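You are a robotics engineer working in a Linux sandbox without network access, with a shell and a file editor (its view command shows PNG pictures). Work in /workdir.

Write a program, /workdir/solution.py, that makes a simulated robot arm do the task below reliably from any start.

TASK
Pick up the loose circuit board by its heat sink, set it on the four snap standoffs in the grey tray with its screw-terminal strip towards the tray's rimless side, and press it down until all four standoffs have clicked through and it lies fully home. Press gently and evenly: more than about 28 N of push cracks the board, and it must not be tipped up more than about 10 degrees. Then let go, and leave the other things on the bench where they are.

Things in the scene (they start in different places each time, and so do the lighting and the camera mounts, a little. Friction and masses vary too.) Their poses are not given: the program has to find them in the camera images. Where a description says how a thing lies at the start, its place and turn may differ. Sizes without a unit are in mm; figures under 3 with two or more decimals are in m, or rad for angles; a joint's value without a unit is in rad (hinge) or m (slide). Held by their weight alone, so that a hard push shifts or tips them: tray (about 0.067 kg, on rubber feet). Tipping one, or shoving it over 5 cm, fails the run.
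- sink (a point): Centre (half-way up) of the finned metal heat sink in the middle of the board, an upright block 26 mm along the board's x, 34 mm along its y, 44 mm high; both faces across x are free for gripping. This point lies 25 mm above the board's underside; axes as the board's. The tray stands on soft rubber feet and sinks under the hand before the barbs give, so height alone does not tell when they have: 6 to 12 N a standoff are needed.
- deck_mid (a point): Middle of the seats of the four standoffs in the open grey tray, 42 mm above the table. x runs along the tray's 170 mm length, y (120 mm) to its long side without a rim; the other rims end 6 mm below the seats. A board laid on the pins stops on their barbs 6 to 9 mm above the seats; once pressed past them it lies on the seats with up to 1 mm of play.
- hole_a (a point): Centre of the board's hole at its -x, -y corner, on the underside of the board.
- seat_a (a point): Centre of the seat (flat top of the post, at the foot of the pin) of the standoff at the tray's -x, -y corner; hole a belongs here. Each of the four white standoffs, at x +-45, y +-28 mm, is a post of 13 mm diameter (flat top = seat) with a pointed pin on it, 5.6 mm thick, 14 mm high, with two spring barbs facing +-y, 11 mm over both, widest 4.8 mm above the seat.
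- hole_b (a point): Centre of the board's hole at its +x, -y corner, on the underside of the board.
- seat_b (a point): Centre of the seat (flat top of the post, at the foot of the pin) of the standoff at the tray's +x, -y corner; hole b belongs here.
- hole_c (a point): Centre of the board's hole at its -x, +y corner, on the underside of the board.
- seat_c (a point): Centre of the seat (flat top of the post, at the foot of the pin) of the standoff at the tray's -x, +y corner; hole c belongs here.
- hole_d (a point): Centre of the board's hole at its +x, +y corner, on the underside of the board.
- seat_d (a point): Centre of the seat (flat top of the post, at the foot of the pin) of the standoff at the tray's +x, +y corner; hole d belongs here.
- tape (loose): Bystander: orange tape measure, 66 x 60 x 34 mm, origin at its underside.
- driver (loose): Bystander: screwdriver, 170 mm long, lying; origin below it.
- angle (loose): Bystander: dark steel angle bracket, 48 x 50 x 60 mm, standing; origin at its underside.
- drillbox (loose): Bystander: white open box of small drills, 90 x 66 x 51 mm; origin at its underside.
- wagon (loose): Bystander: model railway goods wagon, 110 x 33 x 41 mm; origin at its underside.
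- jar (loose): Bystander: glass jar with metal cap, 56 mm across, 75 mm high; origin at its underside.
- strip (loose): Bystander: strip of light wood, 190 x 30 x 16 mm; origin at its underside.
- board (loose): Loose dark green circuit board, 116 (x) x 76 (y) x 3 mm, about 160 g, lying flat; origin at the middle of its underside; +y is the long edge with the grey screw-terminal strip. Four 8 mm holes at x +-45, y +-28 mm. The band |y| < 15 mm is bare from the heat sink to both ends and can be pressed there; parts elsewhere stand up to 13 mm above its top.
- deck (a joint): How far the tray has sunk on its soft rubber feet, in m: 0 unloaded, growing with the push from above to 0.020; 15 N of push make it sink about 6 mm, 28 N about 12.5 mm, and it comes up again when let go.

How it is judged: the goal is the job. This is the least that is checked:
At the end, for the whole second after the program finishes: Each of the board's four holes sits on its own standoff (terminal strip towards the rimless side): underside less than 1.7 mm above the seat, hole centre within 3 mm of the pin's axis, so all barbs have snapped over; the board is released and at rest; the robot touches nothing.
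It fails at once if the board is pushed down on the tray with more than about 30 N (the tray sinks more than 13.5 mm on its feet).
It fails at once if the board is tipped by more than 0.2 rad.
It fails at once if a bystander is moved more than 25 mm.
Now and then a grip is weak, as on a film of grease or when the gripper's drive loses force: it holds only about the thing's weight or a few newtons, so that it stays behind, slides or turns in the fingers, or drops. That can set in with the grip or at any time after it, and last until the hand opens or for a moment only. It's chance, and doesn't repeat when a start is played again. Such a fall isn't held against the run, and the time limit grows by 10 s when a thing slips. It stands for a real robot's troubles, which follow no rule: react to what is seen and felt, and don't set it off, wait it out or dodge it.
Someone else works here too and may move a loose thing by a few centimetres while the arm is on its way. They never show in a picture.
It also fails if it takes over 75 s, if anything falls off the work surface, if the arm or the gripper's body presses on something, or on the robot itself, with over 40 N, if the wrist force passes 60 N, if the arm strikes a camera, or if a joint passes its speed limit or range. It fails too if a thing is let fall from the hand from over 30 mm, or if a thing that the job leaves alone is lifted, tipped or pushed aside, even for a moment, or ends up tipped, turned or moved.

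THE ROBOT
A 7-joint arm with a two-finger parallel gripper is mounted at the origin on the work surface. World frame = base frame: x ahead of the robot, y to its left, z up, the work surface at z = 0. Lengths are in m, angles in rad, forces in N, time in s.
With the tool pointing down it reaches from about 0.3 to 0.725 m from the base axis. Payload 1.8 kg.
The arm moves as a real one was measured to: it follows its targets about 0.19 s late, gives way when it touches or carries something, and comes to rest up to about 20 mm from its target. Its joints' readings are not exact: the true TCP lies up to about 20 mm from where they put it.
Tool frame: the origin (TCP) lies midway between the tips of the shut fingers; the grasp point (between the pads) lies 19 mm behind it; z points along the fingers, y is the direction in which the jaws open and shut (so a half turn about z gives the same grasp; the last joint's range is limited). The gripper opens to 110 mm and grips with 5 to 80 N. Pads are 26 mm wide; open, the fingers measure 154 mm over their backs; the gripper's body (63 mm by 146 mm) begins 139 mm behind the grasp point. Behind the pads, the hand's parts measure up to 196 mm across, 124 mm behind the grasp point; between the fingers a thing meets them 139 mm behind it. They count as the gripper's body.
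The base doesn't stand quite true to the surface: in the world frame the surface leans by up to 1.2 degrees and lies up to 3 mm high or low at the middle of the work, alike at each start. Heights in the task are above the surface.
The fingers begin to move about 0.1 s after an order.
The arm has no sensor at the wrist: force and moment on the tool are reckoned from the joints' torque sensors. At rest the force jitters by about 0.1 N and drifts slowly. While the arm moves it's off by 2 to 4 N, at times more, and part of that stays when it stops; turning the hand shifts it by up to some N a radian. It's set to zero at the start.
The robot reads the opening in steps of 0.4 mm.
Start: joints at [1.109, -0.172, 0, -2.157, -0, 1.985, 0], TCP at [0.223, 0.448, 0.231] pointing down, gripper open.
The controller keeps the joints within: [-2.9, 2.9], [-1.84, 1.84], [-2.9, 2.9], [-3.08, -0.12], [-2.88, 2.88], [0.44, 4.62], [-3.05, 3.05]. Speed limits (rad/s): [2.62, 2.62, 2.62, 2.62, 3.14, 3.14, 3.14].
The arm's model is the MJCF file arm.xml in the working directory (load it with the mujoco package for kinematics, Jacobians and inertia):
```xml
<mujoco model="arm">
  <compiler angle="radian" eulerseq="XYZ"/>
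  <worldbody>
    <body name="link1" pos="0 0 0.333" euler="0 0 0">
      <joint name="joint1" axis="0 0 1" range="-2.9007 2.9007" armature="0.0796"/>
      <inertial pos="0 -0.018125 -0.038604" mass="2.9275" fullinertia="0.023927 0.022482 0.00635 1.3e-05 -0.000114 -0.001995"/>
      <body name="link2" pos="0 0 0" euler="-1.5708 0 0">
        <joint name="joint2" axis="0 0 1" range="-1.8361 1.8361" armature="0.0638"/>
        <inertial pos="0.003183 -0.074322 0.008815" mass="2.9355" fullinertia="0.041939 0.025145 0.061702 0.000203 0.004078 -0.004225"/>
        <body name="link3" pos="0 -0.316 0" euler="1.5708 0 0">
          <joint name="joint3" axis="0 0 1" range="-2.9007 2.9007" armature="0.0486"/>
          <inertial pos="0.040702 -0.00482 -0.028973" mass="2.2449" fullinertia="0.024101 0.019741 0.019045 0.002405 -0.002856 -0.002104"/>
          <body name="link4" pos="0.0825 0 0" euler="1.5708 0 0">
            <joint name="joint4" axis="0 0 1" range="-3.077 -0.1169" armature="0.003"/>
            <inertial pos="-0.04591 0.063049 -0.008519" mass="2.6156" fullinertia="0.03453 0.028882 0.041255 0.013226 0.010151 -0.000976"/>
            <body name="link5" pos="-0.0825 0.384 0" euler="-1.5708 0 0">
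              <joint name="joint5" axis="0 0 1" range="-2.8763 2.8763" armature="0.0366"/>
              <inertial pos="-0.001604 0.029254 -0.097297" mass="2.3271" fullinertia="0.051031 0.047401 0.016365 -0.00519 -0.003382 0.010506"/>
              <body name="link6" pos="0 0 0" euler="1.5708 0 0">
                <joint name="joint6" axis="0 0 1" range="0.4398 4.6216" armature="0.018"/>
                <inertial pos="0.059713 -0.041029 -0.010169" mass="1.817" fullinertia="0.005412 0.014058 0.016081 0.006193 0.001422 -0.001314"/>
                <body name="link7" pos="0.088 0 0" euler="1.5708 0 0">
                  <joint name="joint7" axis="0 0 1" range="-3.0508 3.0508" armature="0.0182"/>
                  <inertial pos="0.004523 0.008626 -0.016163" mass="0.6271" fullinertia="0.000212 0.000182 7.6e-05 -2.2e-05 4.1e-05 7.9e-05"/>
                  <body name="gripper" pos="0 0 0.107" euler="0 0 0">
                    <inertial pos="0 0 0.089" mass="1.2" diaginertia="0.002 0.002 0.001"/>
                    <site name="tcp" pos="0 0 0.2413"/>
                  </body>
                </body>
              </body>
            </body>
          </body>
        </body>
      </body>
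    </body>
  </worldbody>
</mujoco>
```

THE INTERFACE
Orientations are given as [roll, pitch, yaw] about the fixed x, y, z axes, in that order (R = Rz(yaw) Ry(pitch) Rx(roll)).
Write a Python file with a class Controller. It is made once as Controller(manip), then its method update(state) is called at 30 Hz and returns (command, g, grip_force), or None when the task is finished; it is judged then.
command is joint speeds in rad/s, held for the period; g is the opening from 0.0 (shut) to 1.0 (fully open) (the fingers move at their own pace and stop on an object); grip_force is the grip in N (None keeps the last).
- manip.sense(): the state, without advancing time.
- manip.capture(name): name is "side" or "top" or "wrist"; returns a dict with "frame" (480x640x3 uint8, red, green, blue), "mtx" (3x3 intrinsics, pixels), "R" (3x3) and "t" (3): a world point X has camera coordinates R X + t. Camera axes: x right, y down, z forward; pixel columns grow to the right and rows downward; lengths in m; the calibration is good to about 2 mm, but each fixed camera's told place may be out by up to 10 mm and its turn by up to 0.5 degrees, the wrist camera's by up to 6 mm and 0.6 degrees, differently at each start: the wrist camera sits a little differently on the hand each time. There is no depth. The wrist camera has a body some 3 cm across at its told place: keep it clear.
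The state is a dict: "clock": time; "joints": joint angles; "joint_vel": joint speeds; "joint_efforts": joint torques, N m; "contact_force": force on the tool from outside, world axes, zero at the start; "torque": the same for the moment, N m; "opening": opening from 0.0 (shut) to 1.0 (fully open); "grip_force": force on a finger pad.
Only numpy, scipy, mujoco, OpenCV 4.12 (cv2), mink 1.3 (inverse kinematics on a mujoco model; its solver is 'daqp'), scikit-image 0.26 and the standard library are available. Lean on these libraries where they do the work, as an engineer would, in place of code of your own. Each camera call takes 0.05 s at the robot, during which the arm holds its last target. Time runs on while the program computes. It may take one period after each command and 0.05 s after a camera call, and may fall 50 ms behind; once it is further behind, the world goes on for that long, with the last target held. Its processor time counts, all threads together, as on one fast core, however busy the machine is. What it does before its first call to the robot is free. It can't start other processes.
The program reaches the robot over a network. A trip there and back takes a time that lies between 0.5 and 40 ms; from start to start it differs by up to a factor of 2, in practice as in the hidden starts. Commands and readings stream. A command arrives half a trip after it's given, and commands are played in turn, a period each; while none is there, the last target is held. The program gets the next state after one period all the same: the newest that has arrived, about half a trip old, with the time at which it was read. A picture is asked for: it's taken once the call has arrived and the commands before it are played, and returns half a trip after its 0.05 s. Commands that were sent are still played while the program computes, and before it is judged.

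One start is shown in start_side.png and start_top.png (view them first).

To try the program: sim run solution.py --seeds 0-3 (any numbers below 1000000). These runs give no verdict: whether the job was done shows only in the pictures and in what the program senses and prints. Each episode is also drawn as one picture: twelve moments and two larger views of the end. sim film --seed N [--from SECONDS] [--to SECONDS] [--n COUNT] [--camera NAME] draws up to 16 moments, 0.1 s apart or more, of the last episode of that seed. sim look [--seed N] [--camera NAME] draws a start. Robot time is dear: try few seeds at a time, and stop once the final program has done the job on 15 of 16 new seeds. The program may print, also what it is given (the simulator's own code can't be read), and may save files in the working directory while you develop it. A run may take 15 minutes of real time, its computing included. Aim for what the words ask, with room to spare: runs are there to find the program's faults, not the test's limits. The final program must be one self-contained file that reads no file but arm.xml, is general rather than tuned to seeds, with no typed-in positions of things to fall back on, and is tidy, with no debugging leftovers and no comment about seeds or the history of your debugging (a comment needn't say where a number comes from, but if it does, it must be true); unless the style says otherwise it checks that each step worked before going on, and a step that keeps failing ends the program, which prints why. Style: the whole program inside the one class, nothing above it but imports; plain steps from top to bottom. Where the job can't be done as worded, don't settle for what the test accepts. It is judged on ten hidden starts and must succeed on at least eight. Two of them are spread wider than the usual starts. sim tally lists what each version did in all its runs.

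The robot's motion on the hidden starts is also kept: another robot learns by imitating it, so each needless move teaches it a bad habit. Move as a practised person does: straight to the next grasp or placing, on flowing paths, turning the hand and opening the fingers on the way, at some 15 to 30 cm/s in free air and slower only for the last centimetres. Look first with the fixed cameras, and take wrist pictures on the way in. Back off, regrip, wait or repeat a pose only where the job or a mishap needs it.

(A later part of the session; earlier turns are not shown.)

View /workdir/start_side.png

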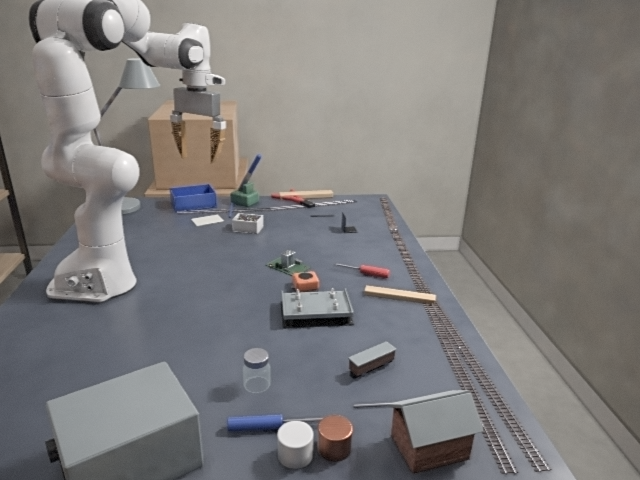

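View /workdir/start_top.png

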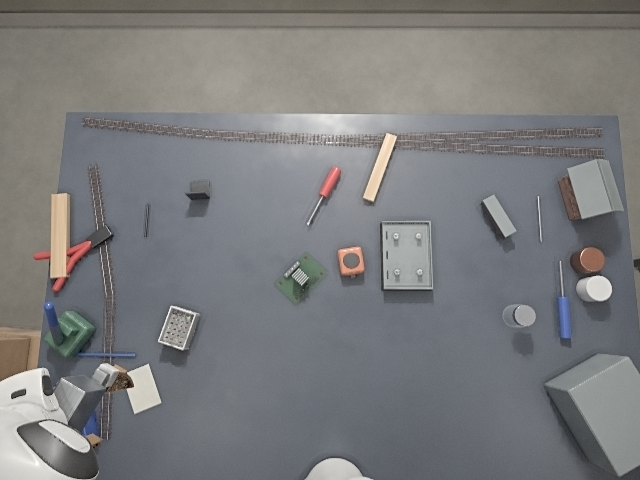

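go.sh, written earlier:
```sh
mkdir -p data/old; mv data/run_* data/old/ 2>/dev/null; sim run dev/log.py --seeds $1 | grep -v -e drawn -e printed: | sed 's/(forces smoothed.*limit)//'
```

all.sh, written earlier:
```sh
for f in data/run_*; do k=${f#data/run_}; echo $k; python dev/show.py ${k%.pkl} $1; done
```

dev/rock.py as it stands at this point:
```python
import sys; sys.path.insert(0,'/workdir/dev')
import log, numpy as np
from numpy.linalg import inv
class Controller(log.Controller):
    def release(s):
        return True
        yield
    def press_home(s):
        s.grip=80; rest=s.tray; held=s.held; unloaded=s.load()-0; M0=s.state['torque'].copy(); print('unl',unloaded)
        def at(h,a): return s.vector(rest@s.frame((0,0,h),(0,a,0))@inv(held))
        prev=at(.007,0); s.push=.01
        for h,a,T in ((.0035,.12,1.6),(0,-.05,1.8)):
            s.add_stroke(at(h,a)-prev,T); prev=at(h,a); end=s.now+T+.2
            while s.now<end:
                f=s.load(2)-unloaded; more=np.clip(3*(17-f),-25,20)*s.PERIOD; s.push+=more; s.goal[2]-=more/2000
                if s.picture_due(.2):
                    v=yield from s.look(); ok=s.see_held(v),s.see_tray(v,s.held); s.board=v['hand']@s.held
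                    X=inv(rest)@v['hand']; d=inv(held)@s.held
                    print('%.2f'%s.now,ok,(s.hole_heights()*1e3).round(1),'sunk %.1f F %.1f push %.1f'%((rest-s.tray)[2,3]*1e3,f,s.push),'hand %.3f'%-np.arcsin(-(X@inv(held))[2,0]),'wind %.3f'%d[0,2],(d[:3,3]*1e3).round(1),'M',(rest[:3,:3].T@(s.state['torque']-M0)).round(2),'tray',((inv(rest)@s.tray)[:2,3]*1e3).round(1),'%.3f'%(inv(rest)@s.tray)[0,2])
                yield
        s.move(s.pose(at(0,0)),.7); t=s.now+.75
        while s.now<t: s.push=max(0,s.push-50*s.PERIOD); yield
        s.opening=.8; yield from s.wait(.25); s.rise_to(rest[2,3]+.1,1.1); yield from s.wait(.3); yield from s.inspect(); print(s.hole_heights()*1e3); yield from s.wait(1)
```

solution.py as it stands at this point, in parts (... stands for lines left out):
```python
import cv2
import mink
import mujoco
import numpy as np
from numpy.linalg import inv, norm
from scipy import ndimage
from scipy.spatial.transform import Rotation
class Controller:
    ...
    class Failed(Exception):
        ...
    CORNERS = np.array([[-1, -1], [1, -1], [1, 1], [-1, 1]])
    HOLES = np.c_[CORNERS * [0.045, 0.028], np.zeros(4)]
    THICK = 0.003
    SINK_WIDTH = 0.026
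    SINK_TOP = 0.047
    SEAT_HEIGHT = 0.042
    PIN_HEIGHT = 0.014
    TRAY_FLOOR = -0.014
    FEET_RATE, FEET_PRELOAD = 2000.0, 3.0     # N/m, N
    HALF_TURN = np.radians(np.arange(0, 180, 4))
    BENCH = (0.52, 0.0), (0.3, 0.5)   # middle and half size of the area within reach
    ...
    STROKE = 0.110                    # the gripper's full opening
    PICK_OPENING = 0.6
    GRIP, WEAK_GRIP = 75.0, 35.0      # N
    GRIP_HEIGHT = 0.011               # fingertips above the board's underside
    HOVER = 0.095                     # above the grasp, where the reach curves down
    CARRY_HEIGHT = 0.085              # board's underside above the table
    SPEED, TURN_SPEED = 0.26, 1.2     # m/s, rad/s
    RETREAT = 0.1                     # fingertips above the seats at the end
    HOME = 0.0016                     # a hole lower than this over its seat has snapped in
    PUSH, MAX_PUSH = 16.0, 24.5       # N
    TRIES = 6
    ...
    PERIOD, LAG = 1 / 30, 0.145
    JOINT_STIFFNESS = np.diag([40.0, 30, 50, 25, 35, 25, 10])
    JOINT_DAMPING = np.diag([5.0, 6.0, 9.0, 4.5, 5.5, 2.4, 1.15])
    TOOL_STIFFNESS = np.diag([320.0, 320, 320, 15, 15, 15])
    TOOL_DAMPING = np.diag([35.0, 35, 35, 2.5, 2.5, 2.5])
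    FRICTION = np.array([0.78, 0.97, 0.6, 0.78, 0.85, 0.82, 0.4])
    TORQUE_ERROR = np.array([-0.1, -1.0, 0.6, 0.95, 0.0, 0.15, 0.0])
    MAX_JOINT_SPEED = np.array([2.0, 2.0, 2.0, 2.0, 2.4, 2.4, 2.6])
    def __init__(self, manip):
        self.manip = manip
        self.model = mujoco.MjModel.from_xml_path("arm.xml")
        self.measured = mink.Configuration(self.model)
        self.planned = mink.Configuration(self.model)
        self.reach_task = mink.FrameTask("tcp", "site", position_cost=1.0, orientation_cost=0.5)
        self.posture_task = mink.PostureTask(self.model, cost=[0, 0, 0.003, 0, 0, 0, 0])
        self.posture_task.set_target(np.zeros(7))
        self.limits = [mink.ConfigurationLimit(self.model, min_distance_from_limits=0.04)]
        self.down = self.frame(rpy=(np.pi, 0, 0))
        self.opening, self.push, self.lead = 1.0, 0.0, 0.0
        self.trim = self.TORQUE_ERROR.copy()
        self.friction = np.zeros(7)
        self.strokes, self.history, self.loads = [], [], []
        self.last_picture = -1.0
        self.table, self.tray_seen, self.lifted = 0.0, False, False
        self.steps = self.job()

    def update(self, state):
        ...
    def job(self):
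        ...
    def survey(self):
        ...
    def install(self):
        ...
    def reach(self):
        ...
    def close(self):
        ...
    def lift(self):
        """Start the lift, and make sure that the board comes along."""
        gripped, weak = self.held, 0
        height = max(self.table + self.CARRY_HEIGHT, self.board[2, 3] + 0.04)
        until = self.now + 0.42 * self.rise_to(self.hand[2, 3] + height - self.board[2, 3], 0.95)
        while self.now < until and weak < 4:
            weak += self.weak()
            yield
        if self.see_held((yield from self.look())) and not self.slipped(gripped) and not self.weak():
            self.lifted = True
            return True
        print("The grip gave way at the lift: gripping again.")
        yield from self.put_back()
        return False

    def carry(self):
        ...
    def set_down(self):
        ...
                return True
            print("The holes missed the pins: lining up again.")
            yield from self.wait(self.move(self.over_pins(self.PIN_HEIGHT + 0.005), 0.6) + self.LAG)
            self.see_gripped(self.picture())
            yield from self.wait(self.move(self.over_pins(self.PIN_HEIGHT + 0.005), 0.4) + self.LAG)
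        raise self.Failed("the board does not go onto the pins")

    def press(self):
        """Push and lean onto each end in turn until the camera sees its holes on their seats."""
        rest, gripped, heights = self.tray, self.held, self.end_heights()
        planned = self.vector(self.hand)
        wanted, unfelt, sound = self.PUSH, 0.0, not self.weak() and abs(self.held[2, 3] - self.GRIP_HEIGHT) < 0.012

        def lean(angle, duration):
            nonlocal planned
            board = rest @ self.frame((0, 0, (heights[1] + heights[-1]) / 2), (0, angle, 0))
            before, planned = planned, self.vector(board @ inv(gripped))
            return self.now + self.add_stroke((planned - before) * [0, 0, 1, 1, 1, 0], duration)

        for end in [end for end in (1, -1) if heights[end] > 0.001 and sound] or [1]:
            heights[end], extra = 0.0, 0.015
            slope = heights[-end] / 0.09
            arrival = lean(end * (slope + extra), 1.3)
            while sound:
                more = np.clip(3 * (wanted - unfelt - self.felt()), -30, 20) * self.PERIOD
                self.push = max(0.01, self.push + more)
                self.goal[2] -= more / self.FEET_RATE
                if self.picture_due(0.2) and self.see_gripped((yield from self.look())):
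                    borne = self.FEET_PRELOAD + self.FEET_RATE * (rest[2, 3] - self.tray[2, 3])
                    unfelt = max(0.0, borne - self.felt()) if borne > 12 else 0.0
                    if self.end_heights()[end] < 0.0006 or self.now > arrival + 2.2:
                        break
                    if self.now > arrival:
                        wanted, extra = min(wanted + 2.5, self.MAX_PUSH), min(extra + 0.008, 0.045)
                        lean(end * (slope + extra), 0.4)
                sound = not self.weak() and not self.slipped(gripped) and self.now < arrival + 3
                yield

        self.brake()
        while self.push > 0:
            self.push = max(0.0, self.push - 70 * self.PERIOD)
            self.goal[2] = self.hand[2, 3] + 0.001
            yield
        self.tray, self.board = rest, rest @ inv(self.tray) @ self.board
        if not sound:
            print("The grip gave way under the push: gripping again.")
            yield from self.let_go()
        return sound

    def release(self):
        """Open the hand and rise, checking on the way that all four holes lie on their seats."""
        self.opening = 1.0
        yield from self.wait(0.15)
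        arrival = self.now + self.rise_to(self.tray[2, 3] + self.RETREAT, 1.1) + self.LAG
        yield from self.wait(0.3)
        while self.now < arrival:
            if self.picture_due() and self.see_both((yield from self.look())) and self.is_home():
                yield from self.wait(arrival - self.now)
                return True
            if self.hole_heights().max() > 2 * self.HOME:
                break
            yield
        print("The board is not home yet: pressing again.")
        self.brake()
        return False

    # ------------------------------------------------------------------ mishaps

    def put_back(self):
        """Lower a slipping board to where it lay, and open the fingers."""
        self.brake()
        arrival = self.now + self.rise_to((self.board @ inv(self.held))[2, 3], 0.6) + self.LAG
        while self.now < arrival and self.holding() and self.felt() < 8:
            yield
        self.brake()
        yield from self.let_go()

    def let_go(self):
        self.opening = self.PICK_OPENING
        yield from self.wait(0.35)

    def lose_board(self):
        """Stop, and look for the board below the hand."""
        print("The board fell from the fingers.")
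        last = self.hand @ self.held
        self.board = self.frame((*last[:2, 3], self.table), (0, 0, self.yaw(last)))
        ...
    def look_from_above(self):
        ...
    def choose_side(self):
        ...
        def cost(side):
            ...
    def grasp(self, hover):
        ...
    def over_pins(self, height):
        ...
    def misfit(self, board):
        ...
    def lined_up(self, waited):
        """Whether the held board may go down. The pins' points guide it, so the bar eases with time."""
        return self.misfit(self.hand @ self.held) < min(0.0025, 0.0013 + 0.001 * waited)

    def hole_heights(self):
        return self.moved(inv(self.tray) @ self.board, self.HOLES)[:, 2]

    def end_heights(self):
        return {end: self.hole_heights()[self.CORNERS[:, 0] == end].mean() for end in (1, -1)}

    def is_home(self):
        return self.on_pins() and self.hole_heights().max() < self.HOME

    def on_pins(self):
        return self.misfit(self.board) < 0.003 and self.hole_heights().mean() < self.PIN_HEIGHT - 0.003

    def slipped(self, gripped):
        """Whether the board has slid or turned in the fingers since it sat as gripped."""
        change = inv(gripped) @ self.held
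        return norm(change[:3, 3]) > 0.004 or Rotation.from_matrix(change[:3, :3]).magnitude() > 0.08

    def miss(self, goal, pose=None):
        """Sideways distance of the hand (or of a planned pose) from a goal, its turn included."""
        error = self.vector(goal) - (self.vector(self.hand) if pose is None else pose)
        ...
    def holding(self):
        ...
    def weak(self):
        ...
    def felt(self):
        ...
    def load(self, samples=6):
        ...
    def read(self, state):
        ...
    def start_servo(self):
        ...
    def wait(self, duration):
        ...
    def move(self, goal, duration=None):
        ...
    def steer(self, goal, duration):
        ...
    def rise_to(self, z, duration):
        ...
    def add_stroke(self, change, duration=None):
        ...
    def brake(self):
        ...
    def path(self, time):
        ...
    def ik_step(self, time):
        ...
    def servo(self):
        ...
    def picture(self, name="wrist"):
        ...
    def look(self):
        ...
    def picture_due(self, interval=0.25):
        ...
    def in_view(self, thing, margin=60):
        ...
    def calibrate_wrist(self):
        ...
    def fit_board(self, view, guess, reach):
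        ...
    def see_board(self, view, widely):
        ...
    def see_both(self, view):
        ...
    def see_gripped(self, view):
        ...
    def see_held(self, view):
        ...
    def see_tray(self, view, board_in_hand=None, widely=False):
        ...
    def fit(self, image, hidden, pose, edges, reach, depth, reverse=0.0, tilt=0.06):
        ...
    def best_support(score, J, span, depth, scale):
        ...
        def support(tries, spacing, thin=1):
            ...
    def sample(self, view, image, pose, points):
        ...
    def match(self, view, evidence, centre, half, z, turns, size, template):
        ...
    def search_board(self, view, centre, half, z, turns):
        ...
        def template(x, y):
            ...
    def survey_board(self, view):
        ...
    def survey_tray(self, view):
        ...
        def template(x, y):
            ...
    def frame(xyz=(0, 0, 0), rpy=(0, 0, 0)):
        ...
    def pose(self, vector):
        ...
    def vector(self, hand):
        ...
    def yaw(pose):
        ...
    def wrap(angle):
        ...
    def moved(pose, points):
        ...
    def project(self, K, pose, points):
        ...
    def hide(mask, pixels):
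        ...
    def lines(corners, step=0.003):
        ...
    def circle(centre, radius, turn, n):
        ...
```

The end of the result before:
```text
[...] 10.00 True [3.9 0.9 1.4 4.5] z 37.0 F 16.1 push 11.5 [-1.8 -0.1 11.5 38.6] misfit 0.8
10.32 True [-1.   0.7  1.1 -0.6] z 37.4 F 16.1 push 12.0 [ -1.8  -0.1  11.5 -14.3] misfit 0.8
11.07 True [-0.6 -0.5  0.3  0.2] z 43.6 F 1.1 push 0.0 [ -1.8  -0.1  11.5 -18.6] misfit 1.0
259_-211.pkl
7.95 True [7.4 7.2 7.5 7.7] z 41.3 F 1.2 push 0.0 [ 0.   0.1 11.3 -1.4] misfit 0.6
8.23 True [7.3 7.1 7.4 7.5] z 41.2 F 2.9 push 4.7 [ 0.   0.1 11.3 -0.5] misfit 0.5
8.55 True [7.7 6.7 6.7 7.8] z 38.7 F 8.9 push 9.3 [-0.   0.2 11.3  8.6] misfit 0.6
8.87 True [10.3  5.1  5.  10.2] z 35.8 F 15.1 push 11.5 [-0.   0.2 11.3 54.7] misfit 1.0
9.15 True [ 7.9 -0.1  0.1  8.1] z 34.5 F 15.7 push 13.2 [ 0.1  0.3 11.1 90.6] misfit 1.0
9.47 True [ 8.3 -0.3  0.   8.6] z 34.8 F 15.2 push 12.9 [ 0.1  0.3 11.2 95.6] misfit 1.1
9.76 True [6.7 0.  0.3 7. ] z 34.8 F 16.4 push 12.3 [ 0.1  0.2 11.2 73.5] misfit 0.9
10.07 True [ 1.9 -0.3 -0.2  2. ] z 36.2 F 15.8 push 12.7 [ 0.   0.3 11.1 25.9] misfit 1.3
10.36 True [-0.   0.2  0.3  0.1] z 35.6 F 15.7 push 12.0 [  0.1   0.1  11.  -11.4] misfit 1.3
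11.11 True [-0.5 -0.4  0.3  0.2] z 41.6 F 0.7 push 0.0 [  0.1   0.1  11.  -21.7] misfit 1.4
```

```bash
cd /workdir && export OMP_NUM_THREADS=1; ls data/old data | head -60; cat > dev/weak.py <<'E'
import sys,pickle,glob,numpy as np
for f in sorted(glob.glob(sys.argv[1])):
    L=pickle.load(open(f,'rb'))[0]; prev=None; out=[]
    for l in L:
        s=l['st']
        k=(l['op']==0 and s['opening']*110<31, s['grip_force']<35)
        if k[0] and k[1]: out.append((round(s['clock'],2),l['step'][2] if len(l['step'])>2 else '',round(s['grip_force']),round(s['opening']*110,1),round(l['hand'][2,3]*1e3)))
    if len(out)>5: print(f,len(out),out[::3])
E
python dev/weak.py 'data/old/run_*'; python dev/weak.py 'data/run_*'
```

```text
data:
armfit.npy
armfit2.npy
exp1_-63.pkl
exp1_161.pkl
exp1_187.pkl
old
run_-103_207.pkl
run_-94_111.pkl
run_102_-100.pkl
run_259_-211.pkl
start

data/old:
run_-103_207.pkl
run_-169_133.pkl
run_-305_169.pkl
run_-65_253.pkl
run_-94_111.pkl
run_102_-100.pkl
run_142_-206.pkl
run_151_-163.pkl
run_160_-290.pkl
run_187_-122.pkl
run_259_-137.pkl
run_259_-211.pkl
data/old/run_-94_111.pkl 152 [(4.53, 'close', 3, 27.5, 9), (4.84, 'lift', 8, 25.7, 9), (4.94, 'lift', 8, 25.7, 14), (5.09, 'lift', 8, 25.3, 30), (5.19, 'lift', 8, 23.5, 46), (9.47, 'set_down', 17, 24.9, 72), (9.57, 'set_down', 16, 25.3, 69), (9.68, 'set_down', 16, 24.9, 66), (9.78, 'set_down', 16, 25.3, 65), (9.88, 'set_down', 16, 25.3, 64), (9.97, 'set_down', 16, 24.9, 63), (10.12, '', 16, 25.3, 62), (10.22, '', 16, 25.3, 62), (10.38, '', 16, 25.3, 61), (10.47, '', 17, 25.3, 58), (10.57, '', 16, 25.3, 56), (10.73, '', 17, 25.3, 54), (10.83, '', 17, 25.7, 53), (10.98, '', 17, 26.0, 51), (11.08, '', 17, 26.7, 49), (11.18, '', 17, 27.1, 49), (11.33, '', 17, 27.5, 47), (11.43, '', 16, 26.7, 46), (11.53, 'look', 17, 26.7, 44), (11.68, '', 17, 27.1, 42), (11.78, '', 16, 27.1, 42), (11.93, '', 16, 27.1, 42), (12.03, '', 16, 27.1, 42), (12.13, 'look', 16, 27.1, 42), (12.28, '', 15, 27.1, 44), (12.38,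 '', 15, 26.7, 45), (12.53, '', 16, 26.0, 45), (12.63, '', 16, 26.0, 45), (12.73, 'look', 16, 25.7, 44), (12.88, '', 16, 25.7, 44), (12.98, '', 16, 25.7, 44), (13.13, '', 16, 25.7, 44), (13.23, '', 16, 25.7, 44), (13.33, '', 16, 26.0, 44), (13.48, '', 16, 26.4, 43), (13.58, '', 16, 26.4, 43), (13.73, '', 16, 26.7, 44), (13.83, '', 16, 26.7, 44), (13.93, '', 16, 26.7, 44), (14.03, '', 16, 26.7, 44), (14.13, '', 16, 26.7, 44), (14.23, '', 15, 26.4, 47), (14.33, '', 15, 26.0, 50), (14.43, '', 15, 25.3, 54), (14.53, '', 16, 25.3, 55), (14.63, '', 16, 25.3, 55)]
```

```bash
cd /workdir && cp solution.py dev/sol_v8.py && python - <<'E'
s=open('solution.py').read()
a=s.index('    def press(self):'); b=s.index('    # ------------------------------------------------------------------ mishaps')
new='''    def press(self):
        """Rock the board home, one end after the other, and take the push off again."""
        self.tray_at_rest, self.gripped, self.leaning = self.tray, self.held, self.vector(self.hand)
        firm = abs(self.held[2, 3] - self.GRIP_HEIGHT) < 0.012 and not self.weak()
        firm = firm and (yield from self.press_end(1)) and (yield from self.press_end(-1))
        self.brake()
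        while self.push > 0:
            self.push = max(0.0, self.push - 70 * self.PERIOD)
            self.goal[2] = self.hand[2, 3] + 0.001
            yield
        self.board = self.tray_at_rest @ inv(self.tray) @ self.board
        self.tray = self.tray_at_rest
        if not firm:
            print("The grip is not firm enough to press with: gripping again.")
            yield from self.let_go()
        return firm

    def press_end(self, end):
        """Lean onto one end until its holes are seen on their seats. False if the grip gives way."""
        other = np.clip(self.end_height(-end), 0.0, 0.008)
        force, unfelt, extra = self.PUSH, 0.0, 0.012
        arrival = self.now + self.lean(end, other, extra, 1.2)
        deadline = arrival + 2.2
        while self.now < deadline:
            self.push_towards(force - unfelt)
            if self.picture_due(0.2) and self.see_gripped((yield from self.look())):
                unfelt = self.unfelt_push()
                if self.end_height(end) < self.HOME and self.felt() > 0.7 * self.PUSH:
                    deadline = min(deadline, self.now + 0.1)
                elif self.now > arrival:
                    force, extra = min(force + 2.5, self.MAX_PUSH), min(extra + 0.008, 0.04)
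                    self.lean(end, other, extra, 0.4)
            if self.weak() or self.slipped():
                return False
            yield
        return True

    def lean(self, end, other, extra, duration):
        """Tip the board to have one end on its seats and the other at this height, and by an extra angle."""
        angle = end * (other / np.ptp(self.HOLES[:, 0]) + extra)
        board = self.tray_at_rest @ self.frame((0, 0, other / 2), (0, angle, 0))
        before, self.leaning = self.leaning, self.vector(board @ inv(self.gripped))
        return self.add_stroke((self.leaning - before) * [0, 0, 1, 1, 1, 0], duration)

    def push_towards(self, force):
        """One period of force control; the path sinks along with the tray's feet."""
        more = np.clip(3 * (force - self.felt()), -30, 20) * self.PERIOD
        self.push = max(0.01, self.push + more)
        self.goal[2] -= more / self.FEET_RATE

    def unfelt_push(self):
        """How much more push the tray's sinking shows than the joints report."""
        borne = self.FEET_PRELOAD + self.FEET_RATE * (self.tray_at_rest[2, 3] - self.tray[2, 3])
        return max(0.0, borne - self.felt()) if borne > 12 else 0.0

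    def release(self):
        """Open the hand and rise, checking on the way that all four holes lie on their seats."""
        self.opening = 1.0
        yield from self.wait(0.15)
        arrival = self.now + self.rise_to(self.tray[2, 3] + self.RETREAT, 1.1) + self.LAG
        yield from self.wait(0.3)
        while self.now < arrival + 0.5:
            if self.picture_due() and self.see_both((yield from self.look())):
                if self.on_pins() and self.hole_heights().max() < self.HOME:
                    yield from self.wait(arrival - self.now)
                    return True
                if self.hole_heights().max() > 2 * self.HOME:
                    break
            yield
        print("The board is not home yet: pressing again.")
        self.brake()
        return False

'''
s=s[:a]+new+s[b:]
s=s.replace('''    def end_heights(self):
        return {end: self.hole_heights()[self.CORNERS[:, 0] == end].mean() for end in (1, -1)}

    def is_home(self):
        return self.on_pins() and self.hole_heights().max() < self.HOME
''','''    def end_height(self, end):
        """Height over its seat of the higher hole at the board's +x (1) or -x (-1) end."""
        return self.hole_heights()[self.CORNERS[:, 0] == end].max()
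''')
s=s.replace('''    def slipped(self, gripped):
        """Whether the board has slid or turned in the fingers since it sat as gripped."""
        change = inv(gripped) @ self.held''','''    def slipped(self):
        """Whether the board has slid or turned in the fingers since it sat as gripped."""
        change = inv(self.gripped) @ self.held''')
s=s.replace("gripped, weak = self.held, 0","self.gripped, weak = self.held, 0").replace("self.slipped(gripped)","self.slipped()")
s=s.replace('''        self.table, self.tray_seen, self.lifted = 0.0, False, False
''','''        self.table, self.tray_seen, self.lifted = 0.0, False, False
        self.board = self.tray = None             # poses in the world
        self.held = self.gripped = None           # the board in the hand: now, and as last gripped firmly
''')
open('solution.py','w').write(s)
E
cat > dev/fault.py <<'E'
import sys; sys.path.insert(0,'/workdir/dev')
import numpy as np, importlib.util
sp=importlib.util.spec_from_file_location('lg','/workdir/dev/log.py'); lg=importlib.util.module_from_spec(sp); sp.loader.exec_module(lg)
MODE=open('/workdir/dev/mode.txt').read().split()
class Controller(lg.Controller):
    t0=None; over=False; first=True
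    def update(s,st):
        r=super().update(st)
        if r is None: return r
        step=s.L[-1]['step']; m=MODE[0]; d=float(MODE[1])
        trig={'drop':'carry','weakpress':'press','weakcarry':'carry'}.get(m)
        if trig in step and s.t0 is None: s.t0=s.now
        if s.t0 is not None and s.now>s.t0+d and not s.over:
            if m=='drop':
                if s.now<s.t0+d+0.15: return r[0],0.27,r[2]
                s.over=True; print('injected drop',s.now)
            else:
                if r[1]>0: s.over=True
                else: return r[0],r[1],5.0
        return r
    def press_end(s,end):
        if MODE[0]=='half' and end==-1 and s.first: s.first=False; return True
        return (yield from super().press_end(end))
E
sed 's#dev/log.py#dev/fault.py#' dev/go.sh > dev/gof.sh
export OMP_NUM_THREADS=1; echo half 0 > dev/mode.txt; sh dev/gof.sh 12; sh dev/all.sh b;  echo weakpress 0.8 > dev/mode.txt; sh dev/gof.sh 13; sh dev/all.sh b; echo drop 0.8 > dev/mode.txt; sh dev/gof.sh 14; sh dev/all.sh b
```

```text
seed 12: ran (17.51 s, 0.3 s of it while the program computed)
  peaks : {'wrist_N': 16.78, 'joint_speed': 0.57}
    The board is not home yet: pressing again.
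    Done: the board lies home on all four standoffs.
    log -52_228
1 run
-52_228.pkl
8.93 True [8.  7.6 7.7 8. ] z 49.3 F 2.1 push 0.0 [-0.9 -0.3 11.4 -1. ] misfit 0.6
9.22 True [7.6 7.8 7.9 7.7] z 49.3 F 3.3 push 4.7 [-0.9 -0.3 11.3 -7.1] misfit 1.1
9.50 True [8.1 6.9 7.  8.2] z 46.8 F 7.7 push 8.7 [-0.9 -0.4 11.4 12.8] misfit 0.5
9.82 True [11.1  5.8  5.9 11.3] z 42.9 F 14.7 push 11.5 [-1.  -0.4 11.3 60.4] misfit 0.3
10.13 True [8.9 0.8 0.9 8.9] z 41.2 F 15.3 push 12.9 [-1.  -0.5 11.3 96.8] misfit 1.3
10.98 True [ 7.4  0.2 -0.3  6.8] z 48.6 F -0.1 push 0.0 [ -1.   -0.5  11.3 110.7] misfit 0.8
11.73 True [7.3 0.6 0.8 7.5] z 48.5 F 0.1 push 0.0 [-1.  -0.5 11.3 77.7] misfit 0.3
12.34 True [6.9 0.8 1.2 7.2] z 48.4 F 1.3 push 4.7 [-0.4 -0.3 10.8 70.5] misfit 0.7
12.62 True [6.9 0.8 1.1 7.2] z 46.2 F 6.3 push 8.7 [-0.4 -0.4 10.7 70.6] misfit 0.7
12.94 True [8. 0. 0. 8.] z 43.5 F 11.1 push 13.2 [-0.5 -0.5 10.7 93.1] misfit 1.3
13.26 True [8.2 0.1 0.2 8.4] z 41.6 F 14.4 push 13.1 [-0.5 -0.5 10.6 97.3] misfit 0.9
13.57 True [ 8.4 -0.  -0.   8.4] z 41.8 F 14.0 push 14.0 [ -0.5  -0.5  10.6 100. ] misfit 1.5
13.86 True [ 7.6 -0.2 -0.3  7.4] z 41.1 F 15.9 push 13.1 [-0.5 -0.5 10.7 93.2] misfit 1.8
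14.18 True [ 2.9 -0.1 -0.2  2.8] z 43.3 F 14.8 push 11.8 [-0.5 -0.5 10.5 38.7] misfit 1.8
14.49 True [-0.8  0.8  0.9 -0.6] z 43.2 F 14.7 push 13.8 [ -0.6  -0.3  10.4 -18.8] misfit 1.8
15.34 True [0.1 0.1 0.1 0.1] z 49.3 F -1.9 push 0.0 [ -0.6  -0.3  10.4 -15.2] misfit 1.3
seed 13: ran (16.43 s, 0.34 s of it while the program computed)
  peaks : {'wrist_N': 16.03, 'joint_speed': 0.45}; upsets: ['board was moved 32 mm at 2.6 s']
    The grip is not firm enough to press with: gripping again.
    Done: the board lies home on all four standoffs.
    log -131_231
1 run
-131_231.pkl
8.91 True [8.4 7.8 7.7 8.3] z 48.8 F 3.6 push 0.0 [-1.9 -0.1 11.1 -1.7] misfit 0.4
9.22 True [8.4 7.5 7.4 8.4] z 48.6 F 5.1 push 5.3 [-2.  -0.1 11.1  3.7] misfit 0.5
9.51 True [8.7 6.  6.1 8.8] z 45.8 F 9.0 push 9.3 [-2.  -0.1 11.  26.3] misfit 0.7
9.82 True [6.7 0.8 1.4 7.3] z 44.9 F 11.7 push 12.4 [-2.3 -0.1  9.3 65.1] misfit 0.2
11.01 True [7.6 0.6 0.7 7.6] z 48.0 F -4.6 push 0.0 [-2.3 -0.1  9.3 75. ] misfit 0.5
11.62 True [8.2 0.7 1.4 8.9] z 48.0 F 1.0 push 4.7 [ 0.1  0.  10.8 72.7] misfit 1.1
11.90 True [8.1 0.6 1.2 8.8] z 45.9 F 7.8 push 8.7 [ 0.1  0.  10.7 74.9] misfit 1.1
12.22 True [8.7 0.6 1.1 9.2] z 42.9 F 12.7 push 12.3 [ 0.  -0.1 10.6 81.4] misfit 1.1
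12.50 True [8.9 0.8 1.2 9.2] z 41.4 F 16.1 push 12.5 [ 0.  -0.1 10.7 82.1] misfit 1.2
12.82 True [7.7 0.7 1.2 8.1] z 41.2 F 16.1 push 12.4 [ 0.  -0.1 10.6 67.9] misfit 1.4
13.13 True [2.  0.1 0.7 2.6] z 43.3 F 14.7 push 10.7 [-0.1 -0.2 10.6 19.9] misfit 1.3
13.45 True [0.2 0.8 1.4 0.9] z 43.2 F 14.8 push 11.5 [ -0.1   0.2  10.7 -18.8] misfit 1.3
14.30 True [ 1.1 -0.1 -0.   1.2] z 49.0 F -0.6 push 0.0 [ -0.1   0.2  10.7 -16.4] misfit 1.1
seed 14: ran (18.93 s, 0.37 s of it while the program computed)
  peaks : {'wrist_N': 15.56, 'joint_speed': 0.34}
    injected drop 6.3417
    The board fell from the fingers.
    Done: the board lies home on all four standoffs.
    log -146_244
1 run
-146_244.pkl
13.52 True [8.5 7.8 7.9 8.6] z 50.2 F 2.0 push 0.0 [ 0.9 -0.4 11.1  5.1] misfit 0.9
13.83 True [7.6 7.1 7.3 7.8] z 50.1 F 4.9 push 5.3 [ 0.9 -0.4 11.1  3.7] misfit 0.9
14.12 True [7.9 5.9 6.3 8.3] z 47.8 F 9.2 push 9.3 [ 0.9 -0.4 11.1 21.2] misfit 0.8
14.40 True [6.7 0.7 1.1 7.1] z 47.7 F 9.0 push 11.6 [ 0.8 -0.5 11.1 65.5] misfit 0.6
14.72 True [ 8.1 -0.3 -0.   8.3] z 44.1 F 15.9 push 12.6 [ 0.8 -0.3 11.1 96.4] misfit 0.9
15.00 True [ 8.2 -0.2  0.1  8.4] z 43.9 F 16.4 push 12.5 [ 0.8 -0.3 11.  97.5] misfit 0.9
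15.32 True [ 7.5 -0.   0.   7.6] z 43.4 F 17.4 push 12.2 [ 0.8 -0.3 11.  88.5] misfit 0.9
15.63 True [3.4 0.1 0.2 3.5] z 44.5 F 16.8 push 11.3 [ 0.8 -0.4 11.  38. ] misfit 0.9
15.95 True [0.4 0.6 0.6 0.3] z 44.7 F 16.0 push 11.4 [ 0.7 -0.5 10.9 -9.8] misfit 1.4
16.77 True [-0.5 -0.6  0.3  0.3] z 50.6 F 1.1 push 0.0 [  0.7  -0.5  10.9 -23.4] misfit 1.4
```

```bash
cd /workdir && ls -t pics | head -5; sim film --seed 14 --from 6.0 --to 11.5 --n 12
```

```text
film_50_14.png
film_49_13.png
film_48_12.png
film_47_7.png
film_47_6.png
picture: /workdir/pics/part_0_14.png
```

View /workdir/pics/part_0_14.png

View /workdir/pics/film_49_13.png

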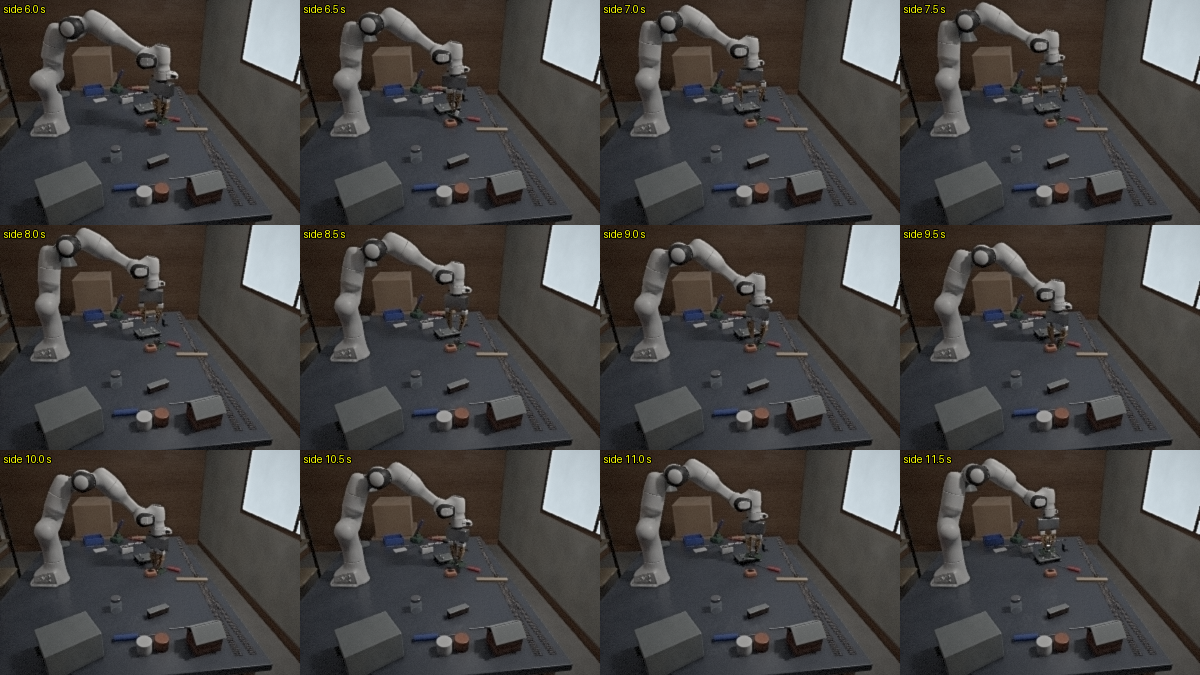

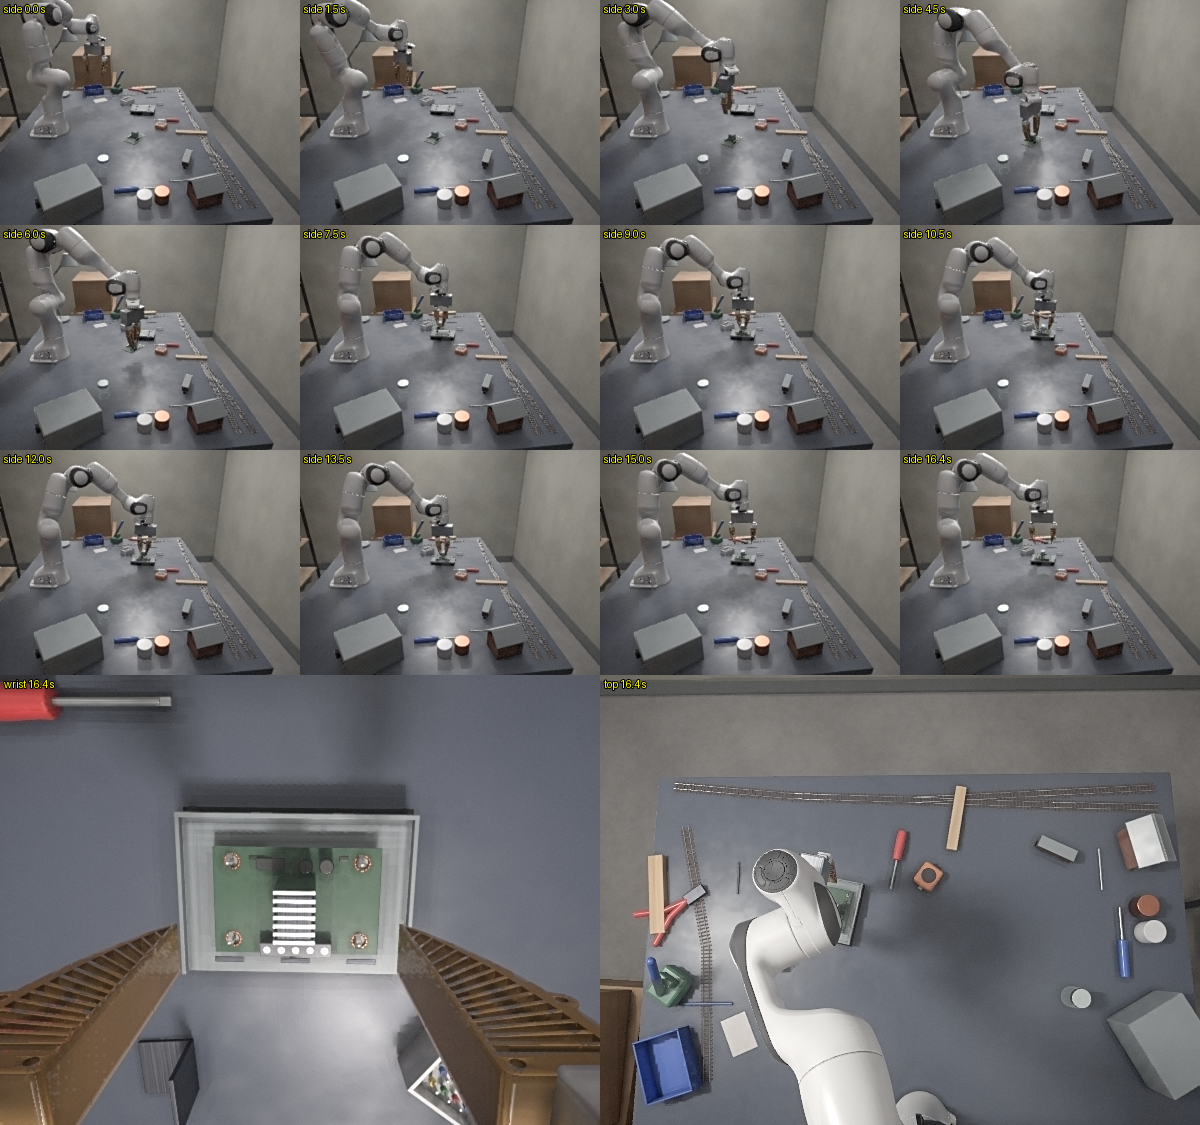

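```bash
cd /workdir && export OMP_NUM_THREADS=1; python dev/show.py -146_244 f 6 11; cp data/old/run_-131_231.pkl data/; python dev/show.py -131_231 f 10.9 15;  python dev/show.py -131_231 l 13.3 15 1; sim tally | tail -4
```

```text
9 6.08 board 0.004 102 102 [ 631.7 -115.    85.2   -0.5   -0.6  -46.8] in hand [ -0.7  -0.3  10.5 179.1  -0.4]
10 6.42 board 0.004 102 102 [617.7 -25.4  74.9  -0.4  -0.7 -29.4] in hand [ -0.8  -0.2  19.6 179.2  -0. ]
11 7.54 board 0.008 31 178 [619.8   6.9 -12.9   0.3   0.6 -19.7] in hand [-71.6  28.1 164.7 179.4  -1.3]
11 7.54 board 0.016 149 149 [640.6  43.5   6.4  -0.3  -1.1 -41.8] in hand [-31.7  42.9 146.2 178.6   0.8]
12 7.91 board 0.008 147 147 [640.5  43.6   6.5  -0.1  -1.1 -41.8] in hand [-31.5  43.5 145.5 178.8   0.9]
13 8.26 board 0.008 145 145 [639.8  44.    6.5   0.4  -1.3 -41.8] in hand [-13.3  36.9 130.2 179.9   1.2]
14 8.61 board 0.008 145 145 [638.7  44.5   5.5   0.7  -1.4 -41.7] in hand [   0.8    7.7  107.5 -179.2    0.5]
15 8.96 board 0.008 105 105 [637.8  46.2   5.2   0.6  -1.4 -41.5] in hand [  -0.3   -1.9   65.9 -179.7    0.3]
16 9.31 board 0.008 99 99 [637.   48.3   5.    0.9  -1.1 -41.4] in hand [   2.    -2.8   18.2 -179.6   -0.2]
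17 9.82 board 0.004 103 103 [638.7  47.4   5.2   0.5  -1.1 -41.2] in hand [  0.9  -0.4  11.2 179.8  -0.3]
18 10.31 board 0.004 103 103 [638.3  47.4  17.8   0.2  -1.2 -41.2] in hand [  0.9  -0.4  11.1 179.6  -0.2]
19 10.66 board 0.004 101 103 [638.6  50.2  70.5   0.4  -1.1 -40.2] in hand [  0.9  -0.3  11.2 179.7  -0.3]
23 11.01 board 0.01 100 100 [559.8 214.5  52.2  -0.1   3.1 -11.6] in hand [ -1.    2.9   7.2 180.   -0.1]
23 11.01 tray 0.013 123 164 [559.8 214.4  48.   -0.1  -1.3 -11.9] in hand [ -0.8   2.7  11.3 180.    4.3]
24 11.33 board 0.004 102 102 [562.1 213.9  52.8   0.3   3.4 -11.7] in hand [   0.1    0.1   10.9 -179.8   -0.5]
25 11.62 board 0.004 102 102 [561.8 214.1  52.8   0.5   3.5 -11.6] in hand [   0.1    0.    10.8 -179.6   -0.6]
25 11.62 tray 0.013 134 172 [562.5 213.6  48.   -0.2  -1.3 -11.9] in hand [  0.4  -1.   15.5 179.7   4.2]
26 11.90 board 0.004 102 102 [561.7 214.1  50.6   0.5   3.6 -11.6] in hand [   0.1    0.    10.7 -179.5   -0.5]
26 11.90 tray 0.013 135 173 [562.4 213.6  45.9  -0.2  -1.2 -11.9] in hand [  0.4  -1.   15.4 179.8   4.3]
27 12.22 board 0.004 102 102 [561.7 214.   47.8   0.3   4.  -11.6] in hand [   0.    -0.1   10.6 -179.4   -0.5]
27 12.22 tray 0.013 136 175 [562.3 213.5  42.9  -0.2  -1.1 -11.9] in hand [   0.4   -1.1   15.5 -179.9    4.7]
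28 12.50 board 0.004 102 102 [561.7 214.   46.4   0.1   4.2 -11.6] in hand [   0.    -0.1   10.7 -179.4   -0.4]
28 12.50 tray 0.013 139 174 [562.5 213.4  41.4  -0.2  -0.9 -11.9] in hand [   0.4   -1.2   15.6 -179.7    4.7]
29 12.82 board 0.004 102 102 [562.4 214.4  45.6   0.3   3.5 -11.2] in hand [   0.    -0.1   10.6 -179.2   -0.5]
29 12.82 tray 0.013 138 174 [562.5 213.7  41.2  -0.2  -0.9 -11.9] in hand [   0.7   -0.5   15.1 -179.7    3.9]
30 13.13 board 0.004 102 102 [562.6 215.5  44.7   0.4   0.1 -11.2] in hand [  -0.1   -0.2   10.6 -179.1   -0.1]
30 13.13 tray 0.013 143 178 [562.4 214.8  43.3  -0.2  -1.1 -11.9] in hand [   0.7   -0.1   12.  -179.7    1.1]
31 13.45 board 0.004 102 102 [562.2 216.4  44.    0.6  -1.9 -11.2] in hand [  -0.1    0.2   10.7 -179.2   -0.7]
31 13.45 tray 0.013 147 178 [562.  215.7  43.2  -0.1  -1.6 -11.8] in hand [   0.6    0.4   11.5 -179.9   -1.1]
32 14.30 board 0.01 154 166 [561.3 216.2  49.5   0.1  -1.3 -11.9] in hand [  -0.9    1.    13.3 -179.5   -1.7]
32 14.30 tray 0.013 163 194 [562.2 215.7  49.    0.1  -2.1 -12. ] in hand [  -0.6    0.1   13.8 -179.6   -0.9]
13.30 ['press_end', 'press_end'] [562.  216.3  54.7] e [1.2 2.  1. ] F [ 6.5  0.3 15. ] push 11.2 op 23.5 g 75 cpu 1
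13.33 ['press_end', 'press_end'] [562.  216.3  54.8] e [1.1 2.  1.2] F [ 6.3  0.  14.4] push 11.3 op 23.5 g 75 cpu 0
13.37 ['press_end', 'look'] [561.9 216.4  54.7] e [1.1 2.1 1.4] F [ 6.9  0.2 14.3] push 11.5 op 23.5 g 75 cpu 1
13.45 ['press_end', 'press_end'] [561.9 216.5  54.5] e [1.1 2.3 1.3] F [ 6.6  0.4 15.6] push 11.5 op 23.5 g 75 cpu 15
13.48 ['press_end', 'press_end'] [561.9 216.6  54.4] e [1.1 2.3 1.3] F [ 6.7  0.5 16. ] push 11.5 op 23.8 g 75 cpu 0
13.52 ['press_end', 'press_end'] [561.9 216.6  54.3] e [1.1 2.3 1.3] F [ 7.   0.5 15.8] push 11.5 op 23.8 g 75 cpu 0
13.55 ['install', 'press'] [561.9 216.6  54.3] e [ 1.   2.3 -1. ] F [ 6.9  0.5 16.2] push 9.2 op 23.8 g 75 cpu 1
13.58 ['install', 'press'] [561.9 216.6  54.3] e [ 1.   2.3 -1. ] F [ 6.7  0.9 16.3] push 6.8 op 23.8 g 75 cpu 0
13.62 ['install', 'press'] [561.9 216.6  54.4] e [ 1.1  2.3 -1. ] F [ 6.7  0.  16.1] push 4.5 op 23.8 g 75 cpu 0
13.65 ['install', 'press'] [562.  216.7  54.6] e [ 1.2  2.4 -1. ] F [ 6.1  0.6 15.5] push 2.2 op 23.8 g 75 cpu 0
13.68 ['install', 'press'] [562.2 216.7  55. ] e [ 1.4  2.4 -1. ] F [ 4.5  0.1 14.7] push 0.0 op 23.8 g 75 cpu 1
13.72 ['release', 'wait'] [562.2 216.7  55.7] e [ 1.4  2.5 -0.3] F [ 4.2  0.2 11.8] push 0.0 op 23.8 g 75 cpu 0
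13.75 ['release', 'wait'] [562.3 216.7  56.7] e [1.4 2.4 0.7] F [4.9 1.1 9. ] push 0.0 op 23.8 g 75 cpu 0
13.78 ['release', 'wait'] [562.3 216.7  58. ] e [1.5 2.4 1.9] F [5.9 1.3 7. ] push 0.0 op 23.8 g 75 cpu 1
13.82 ['release', 'wait'] [562.3 216.7  59.2] e [1.4 2.4 3.1] F [4.5 0.4 7.1] push 0.0 op 23.8 g 75 cpu 1
13.85 ['release', 'wait'] [562.6 216.6  59.9] e [1.7 2.4 3.8] F [5.9 0.2 1.9] push 0.0 op 28.5 g 0 cpu 2
13.88 ['release', 'wait'] [562.4 216.5  59.7] e [1.6 2.2 3.6] F [5.6 1.2 1.2] push 0.0 op 37.9 g 0 cpu 0
13.92 ['release', 'wait'] [561.8 216.1  58.9] e [1.  1.8 2.8] F [4.7 0.8 0.5] push 0.0 op 49.5 g 0 cpu 0
13.95 ['release', 'wait'] [560.9 215.6  57.7] e [0.  1.3 1.7] F [4.5 0.  0.1] push 0.0 op 62.5 g 0 cpu 1
13.98 ['release', 'wait'] [559.9 215.2  56.5] e [-1.   0.9  0.5] F [5.1 1.2 0.4] push 0.0 op 75.9 g 0 cpu 2
14.02 ['release', 'wait'] [559.1 214.9  55.5] e [-1.8  0.6 -0.6] F [ 4.5 -0.1  0.6] push 0.0 op 89.3 g 1 cpu 0
14.05 ['release', 'wait'] [559.1 214.8  55.2] e [-1.8  0.5 -0.8] F [6.1 0.3 3. ] push 0.0 op 99.7 g 1 cpu 1
14.08 ['release', 'wait'] [559.6 214.8  55.9] e [-1.2  0.5 -0.3] F [5.4 0.5 1.7] push 0.0 op 104.8 g 0 cpu 0
14.12 ['release', 'wait'] [560.4 215.1  56.8] e [-0.5  0.8  0.4] F [ 5.9 -0.1  0. ] push 0.0 op 107.3 g 0 cpu 0
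14.15 ['release', 'wait'] [560.9 215.3  57.9] e [0.1 1.  1. ] F [ 6.3  1.5 -1.1] push 0.0 op 108.8 g 0 cpu 1
14.18 ['release', 'wait'] [561.3 215.5  59.3] e [0.5 1.2 1.5] F [ 6.6  0.  -0.2] push 0.0 op 109.5 g 0 cpu 0
14.22 ['release', 'look'] [561.4 215.4  60.9] e [0.6 1.1 1.8] F [ 4.9 -0.6 -0.6] push 0.0 op 109.9 g 0 cpu 0
14.30 ['release', 'wait'] [561.3 215.1  66.3] e [0.5 0.9 1.9] F [ 5.2 -0.4 -1.5] push 0.0 op 109.9 g 0 cpu 18
14.33 ['release', 'wait'] [561.3 215.   69.2] e [0.4 0.7 1.8] F [ 4.9  3.1 -2.8] push 0.0 op 109.9 g 0 cpu 1
14.37 ['release', 'wait'] [561.2 214.8  72.5] e [0.4 0.5 1.7] F [ 6.1  1.7 -0.4] push 0.0 op 109.9 g 0 cpu 0
14.40 ['release', 'wait'] [561.4 214.8  76.3] e [0.6 0.5 1.4] F [ 6.7  2.  -0.8] push 0.0 op 109.9 g 0 cpu 0
14.43 ['release', 'wait'] [561.4 214.6  80.3] e [0.6 0.3 1.1] F [ 6.1  1.5 -1.9] push 0.0 op 109.9 g 0 cpu 0
14.47 ['release', 'wait'] [561.4 214.5  84.9] e [0.6 0.2 0.8] F [ 5.5  0.2 -1.1] push 0.0 op 109.9 g 0 cpu 0
14.50 ['release', 'wait'] [561.4 214.4  89.8] e [0.5 0.1 0.6] F [ 6.   2.1 -2.2] push 0.0 op 109.9 g 0 cpu 3
14.53 ['release', 'wait'] [561.4 214.4  95.2] e [0.5 0.1 0.6] F [ 5.9  0.1 -1. ] push 0.0 op 109.9 g 0 cpu 1
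14.57 ['release', 'wait'] [561.4 214.4 100.8] e [0.6 0.1 0.7] F [ 5.9  1.3 -1.9] push 0.0 op 109.9 g 0 cpu 0
14.60 ['release', 'wait'] [561.6 214.3 106.4] e [0.7 0.  0.8] F [ 6.3 -0.1 -1. ] push 0.0 op 109.9 g 0 cpu 0
14.63 ['release', 'wait'] [561.7 214.2 112.1] e [ 0.8 -0.   0.9] F [ 7.   1.3 -0.3] push 0.0 op 109.9 g 0 cpu 0
14.67 ['release', 'wait'] [561.8 214.1 117.5] e [ 0.9 -0.2  1. ] F [6.1 0.8 0.4] push 0.0 op 109.9 g 0 cpu 1
14.70 ['release', 'wait'] [561.9 214.  122.6] e [ 1.1 -0.3  1.1] F [ 5.2 -0.  -0.1] push 0.0 op 109.9 g 0 cpu 0
14.73 ['release', 'wait'] [561.9 213.8 127.3] e [ 1.1 -0.5  1.1] F [ 4.5 -0.9  2. ] push 0.0 op 109.9 g 0 cpu 0
14.77 ['release', 'wait'] [561.9 213.8 131.6] e [ 1.  -0.5  1.1] F [6.6 0.7 2.1] push 0.0 op 109.9 g 0 cpu 0
14.80 ['release', 'wait'] [561.8 213.7 135.4] e [ 1.  -0.6  1.1] F [5.1 0.7 2.1] push 0.0 op 109.9 g 0 cpu 0
14.83 ['release', 'wait'] [561.7 213.7 138.6] e [ 0.9 -0.6  1. ] F [3.9 0.4 1.4] push 0.0 op 109.9 g 0 cpu 0
14.87 ['release', 'wait'] [561.7 213.7 141.3] e [ 0.8 -0.6  0.9] F [4.9 1.8 0.4] push 0.0 op 109.9 g 0 cpu 0
14.90 ['release', 'wait'] [561.7 213.5 143.5] e [ 0.8 -0.7  0.7] F [ 4.1  2.6 -0.6] push 0.0 op 109.9 g 0 cpu 0
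14.93 ['release', 'wait'] [561.6 213.5 145.2] e [ 0.8 -0.8  0.6] F [4.6 1.2 0.1] push 0.0 op 109.9 g 0 cpu 0
14.97 ['release', 'wait'] [561.6 213.4 146.5] e [ 0.8 -0.8  0.4] F [ 4.9 -0.3  0.5] push 0.0 op 109.9 g 0 cpu 1
15.00 ['release', 'wait'] [561.6 213.4 147.3] e [ 0.8 -0.9  0.3] F [4.2 0.4 0.5] push 0.0 op 109.9 g 0 cpu 0
version 7, dev/rock.py: 2 runs, on seeds 4-5; peak wrist force 21 N, highest fall 0 mm, largest shift of a thing to be left alone 0 mm
version 8, dev/log.py: 4 runs, on seeds 4-7; peak wrist force 22 N, highest fall 0 mm, largest shift of a thing to be left alone 0 mm
version 9, dev/fault.py: 3 runs, on seeds 12-14; peak wrist force 17 N, highest fall 31 mm, largest shift of a thing to be left alone 21 mm
The program as it stands hasn't run.
```

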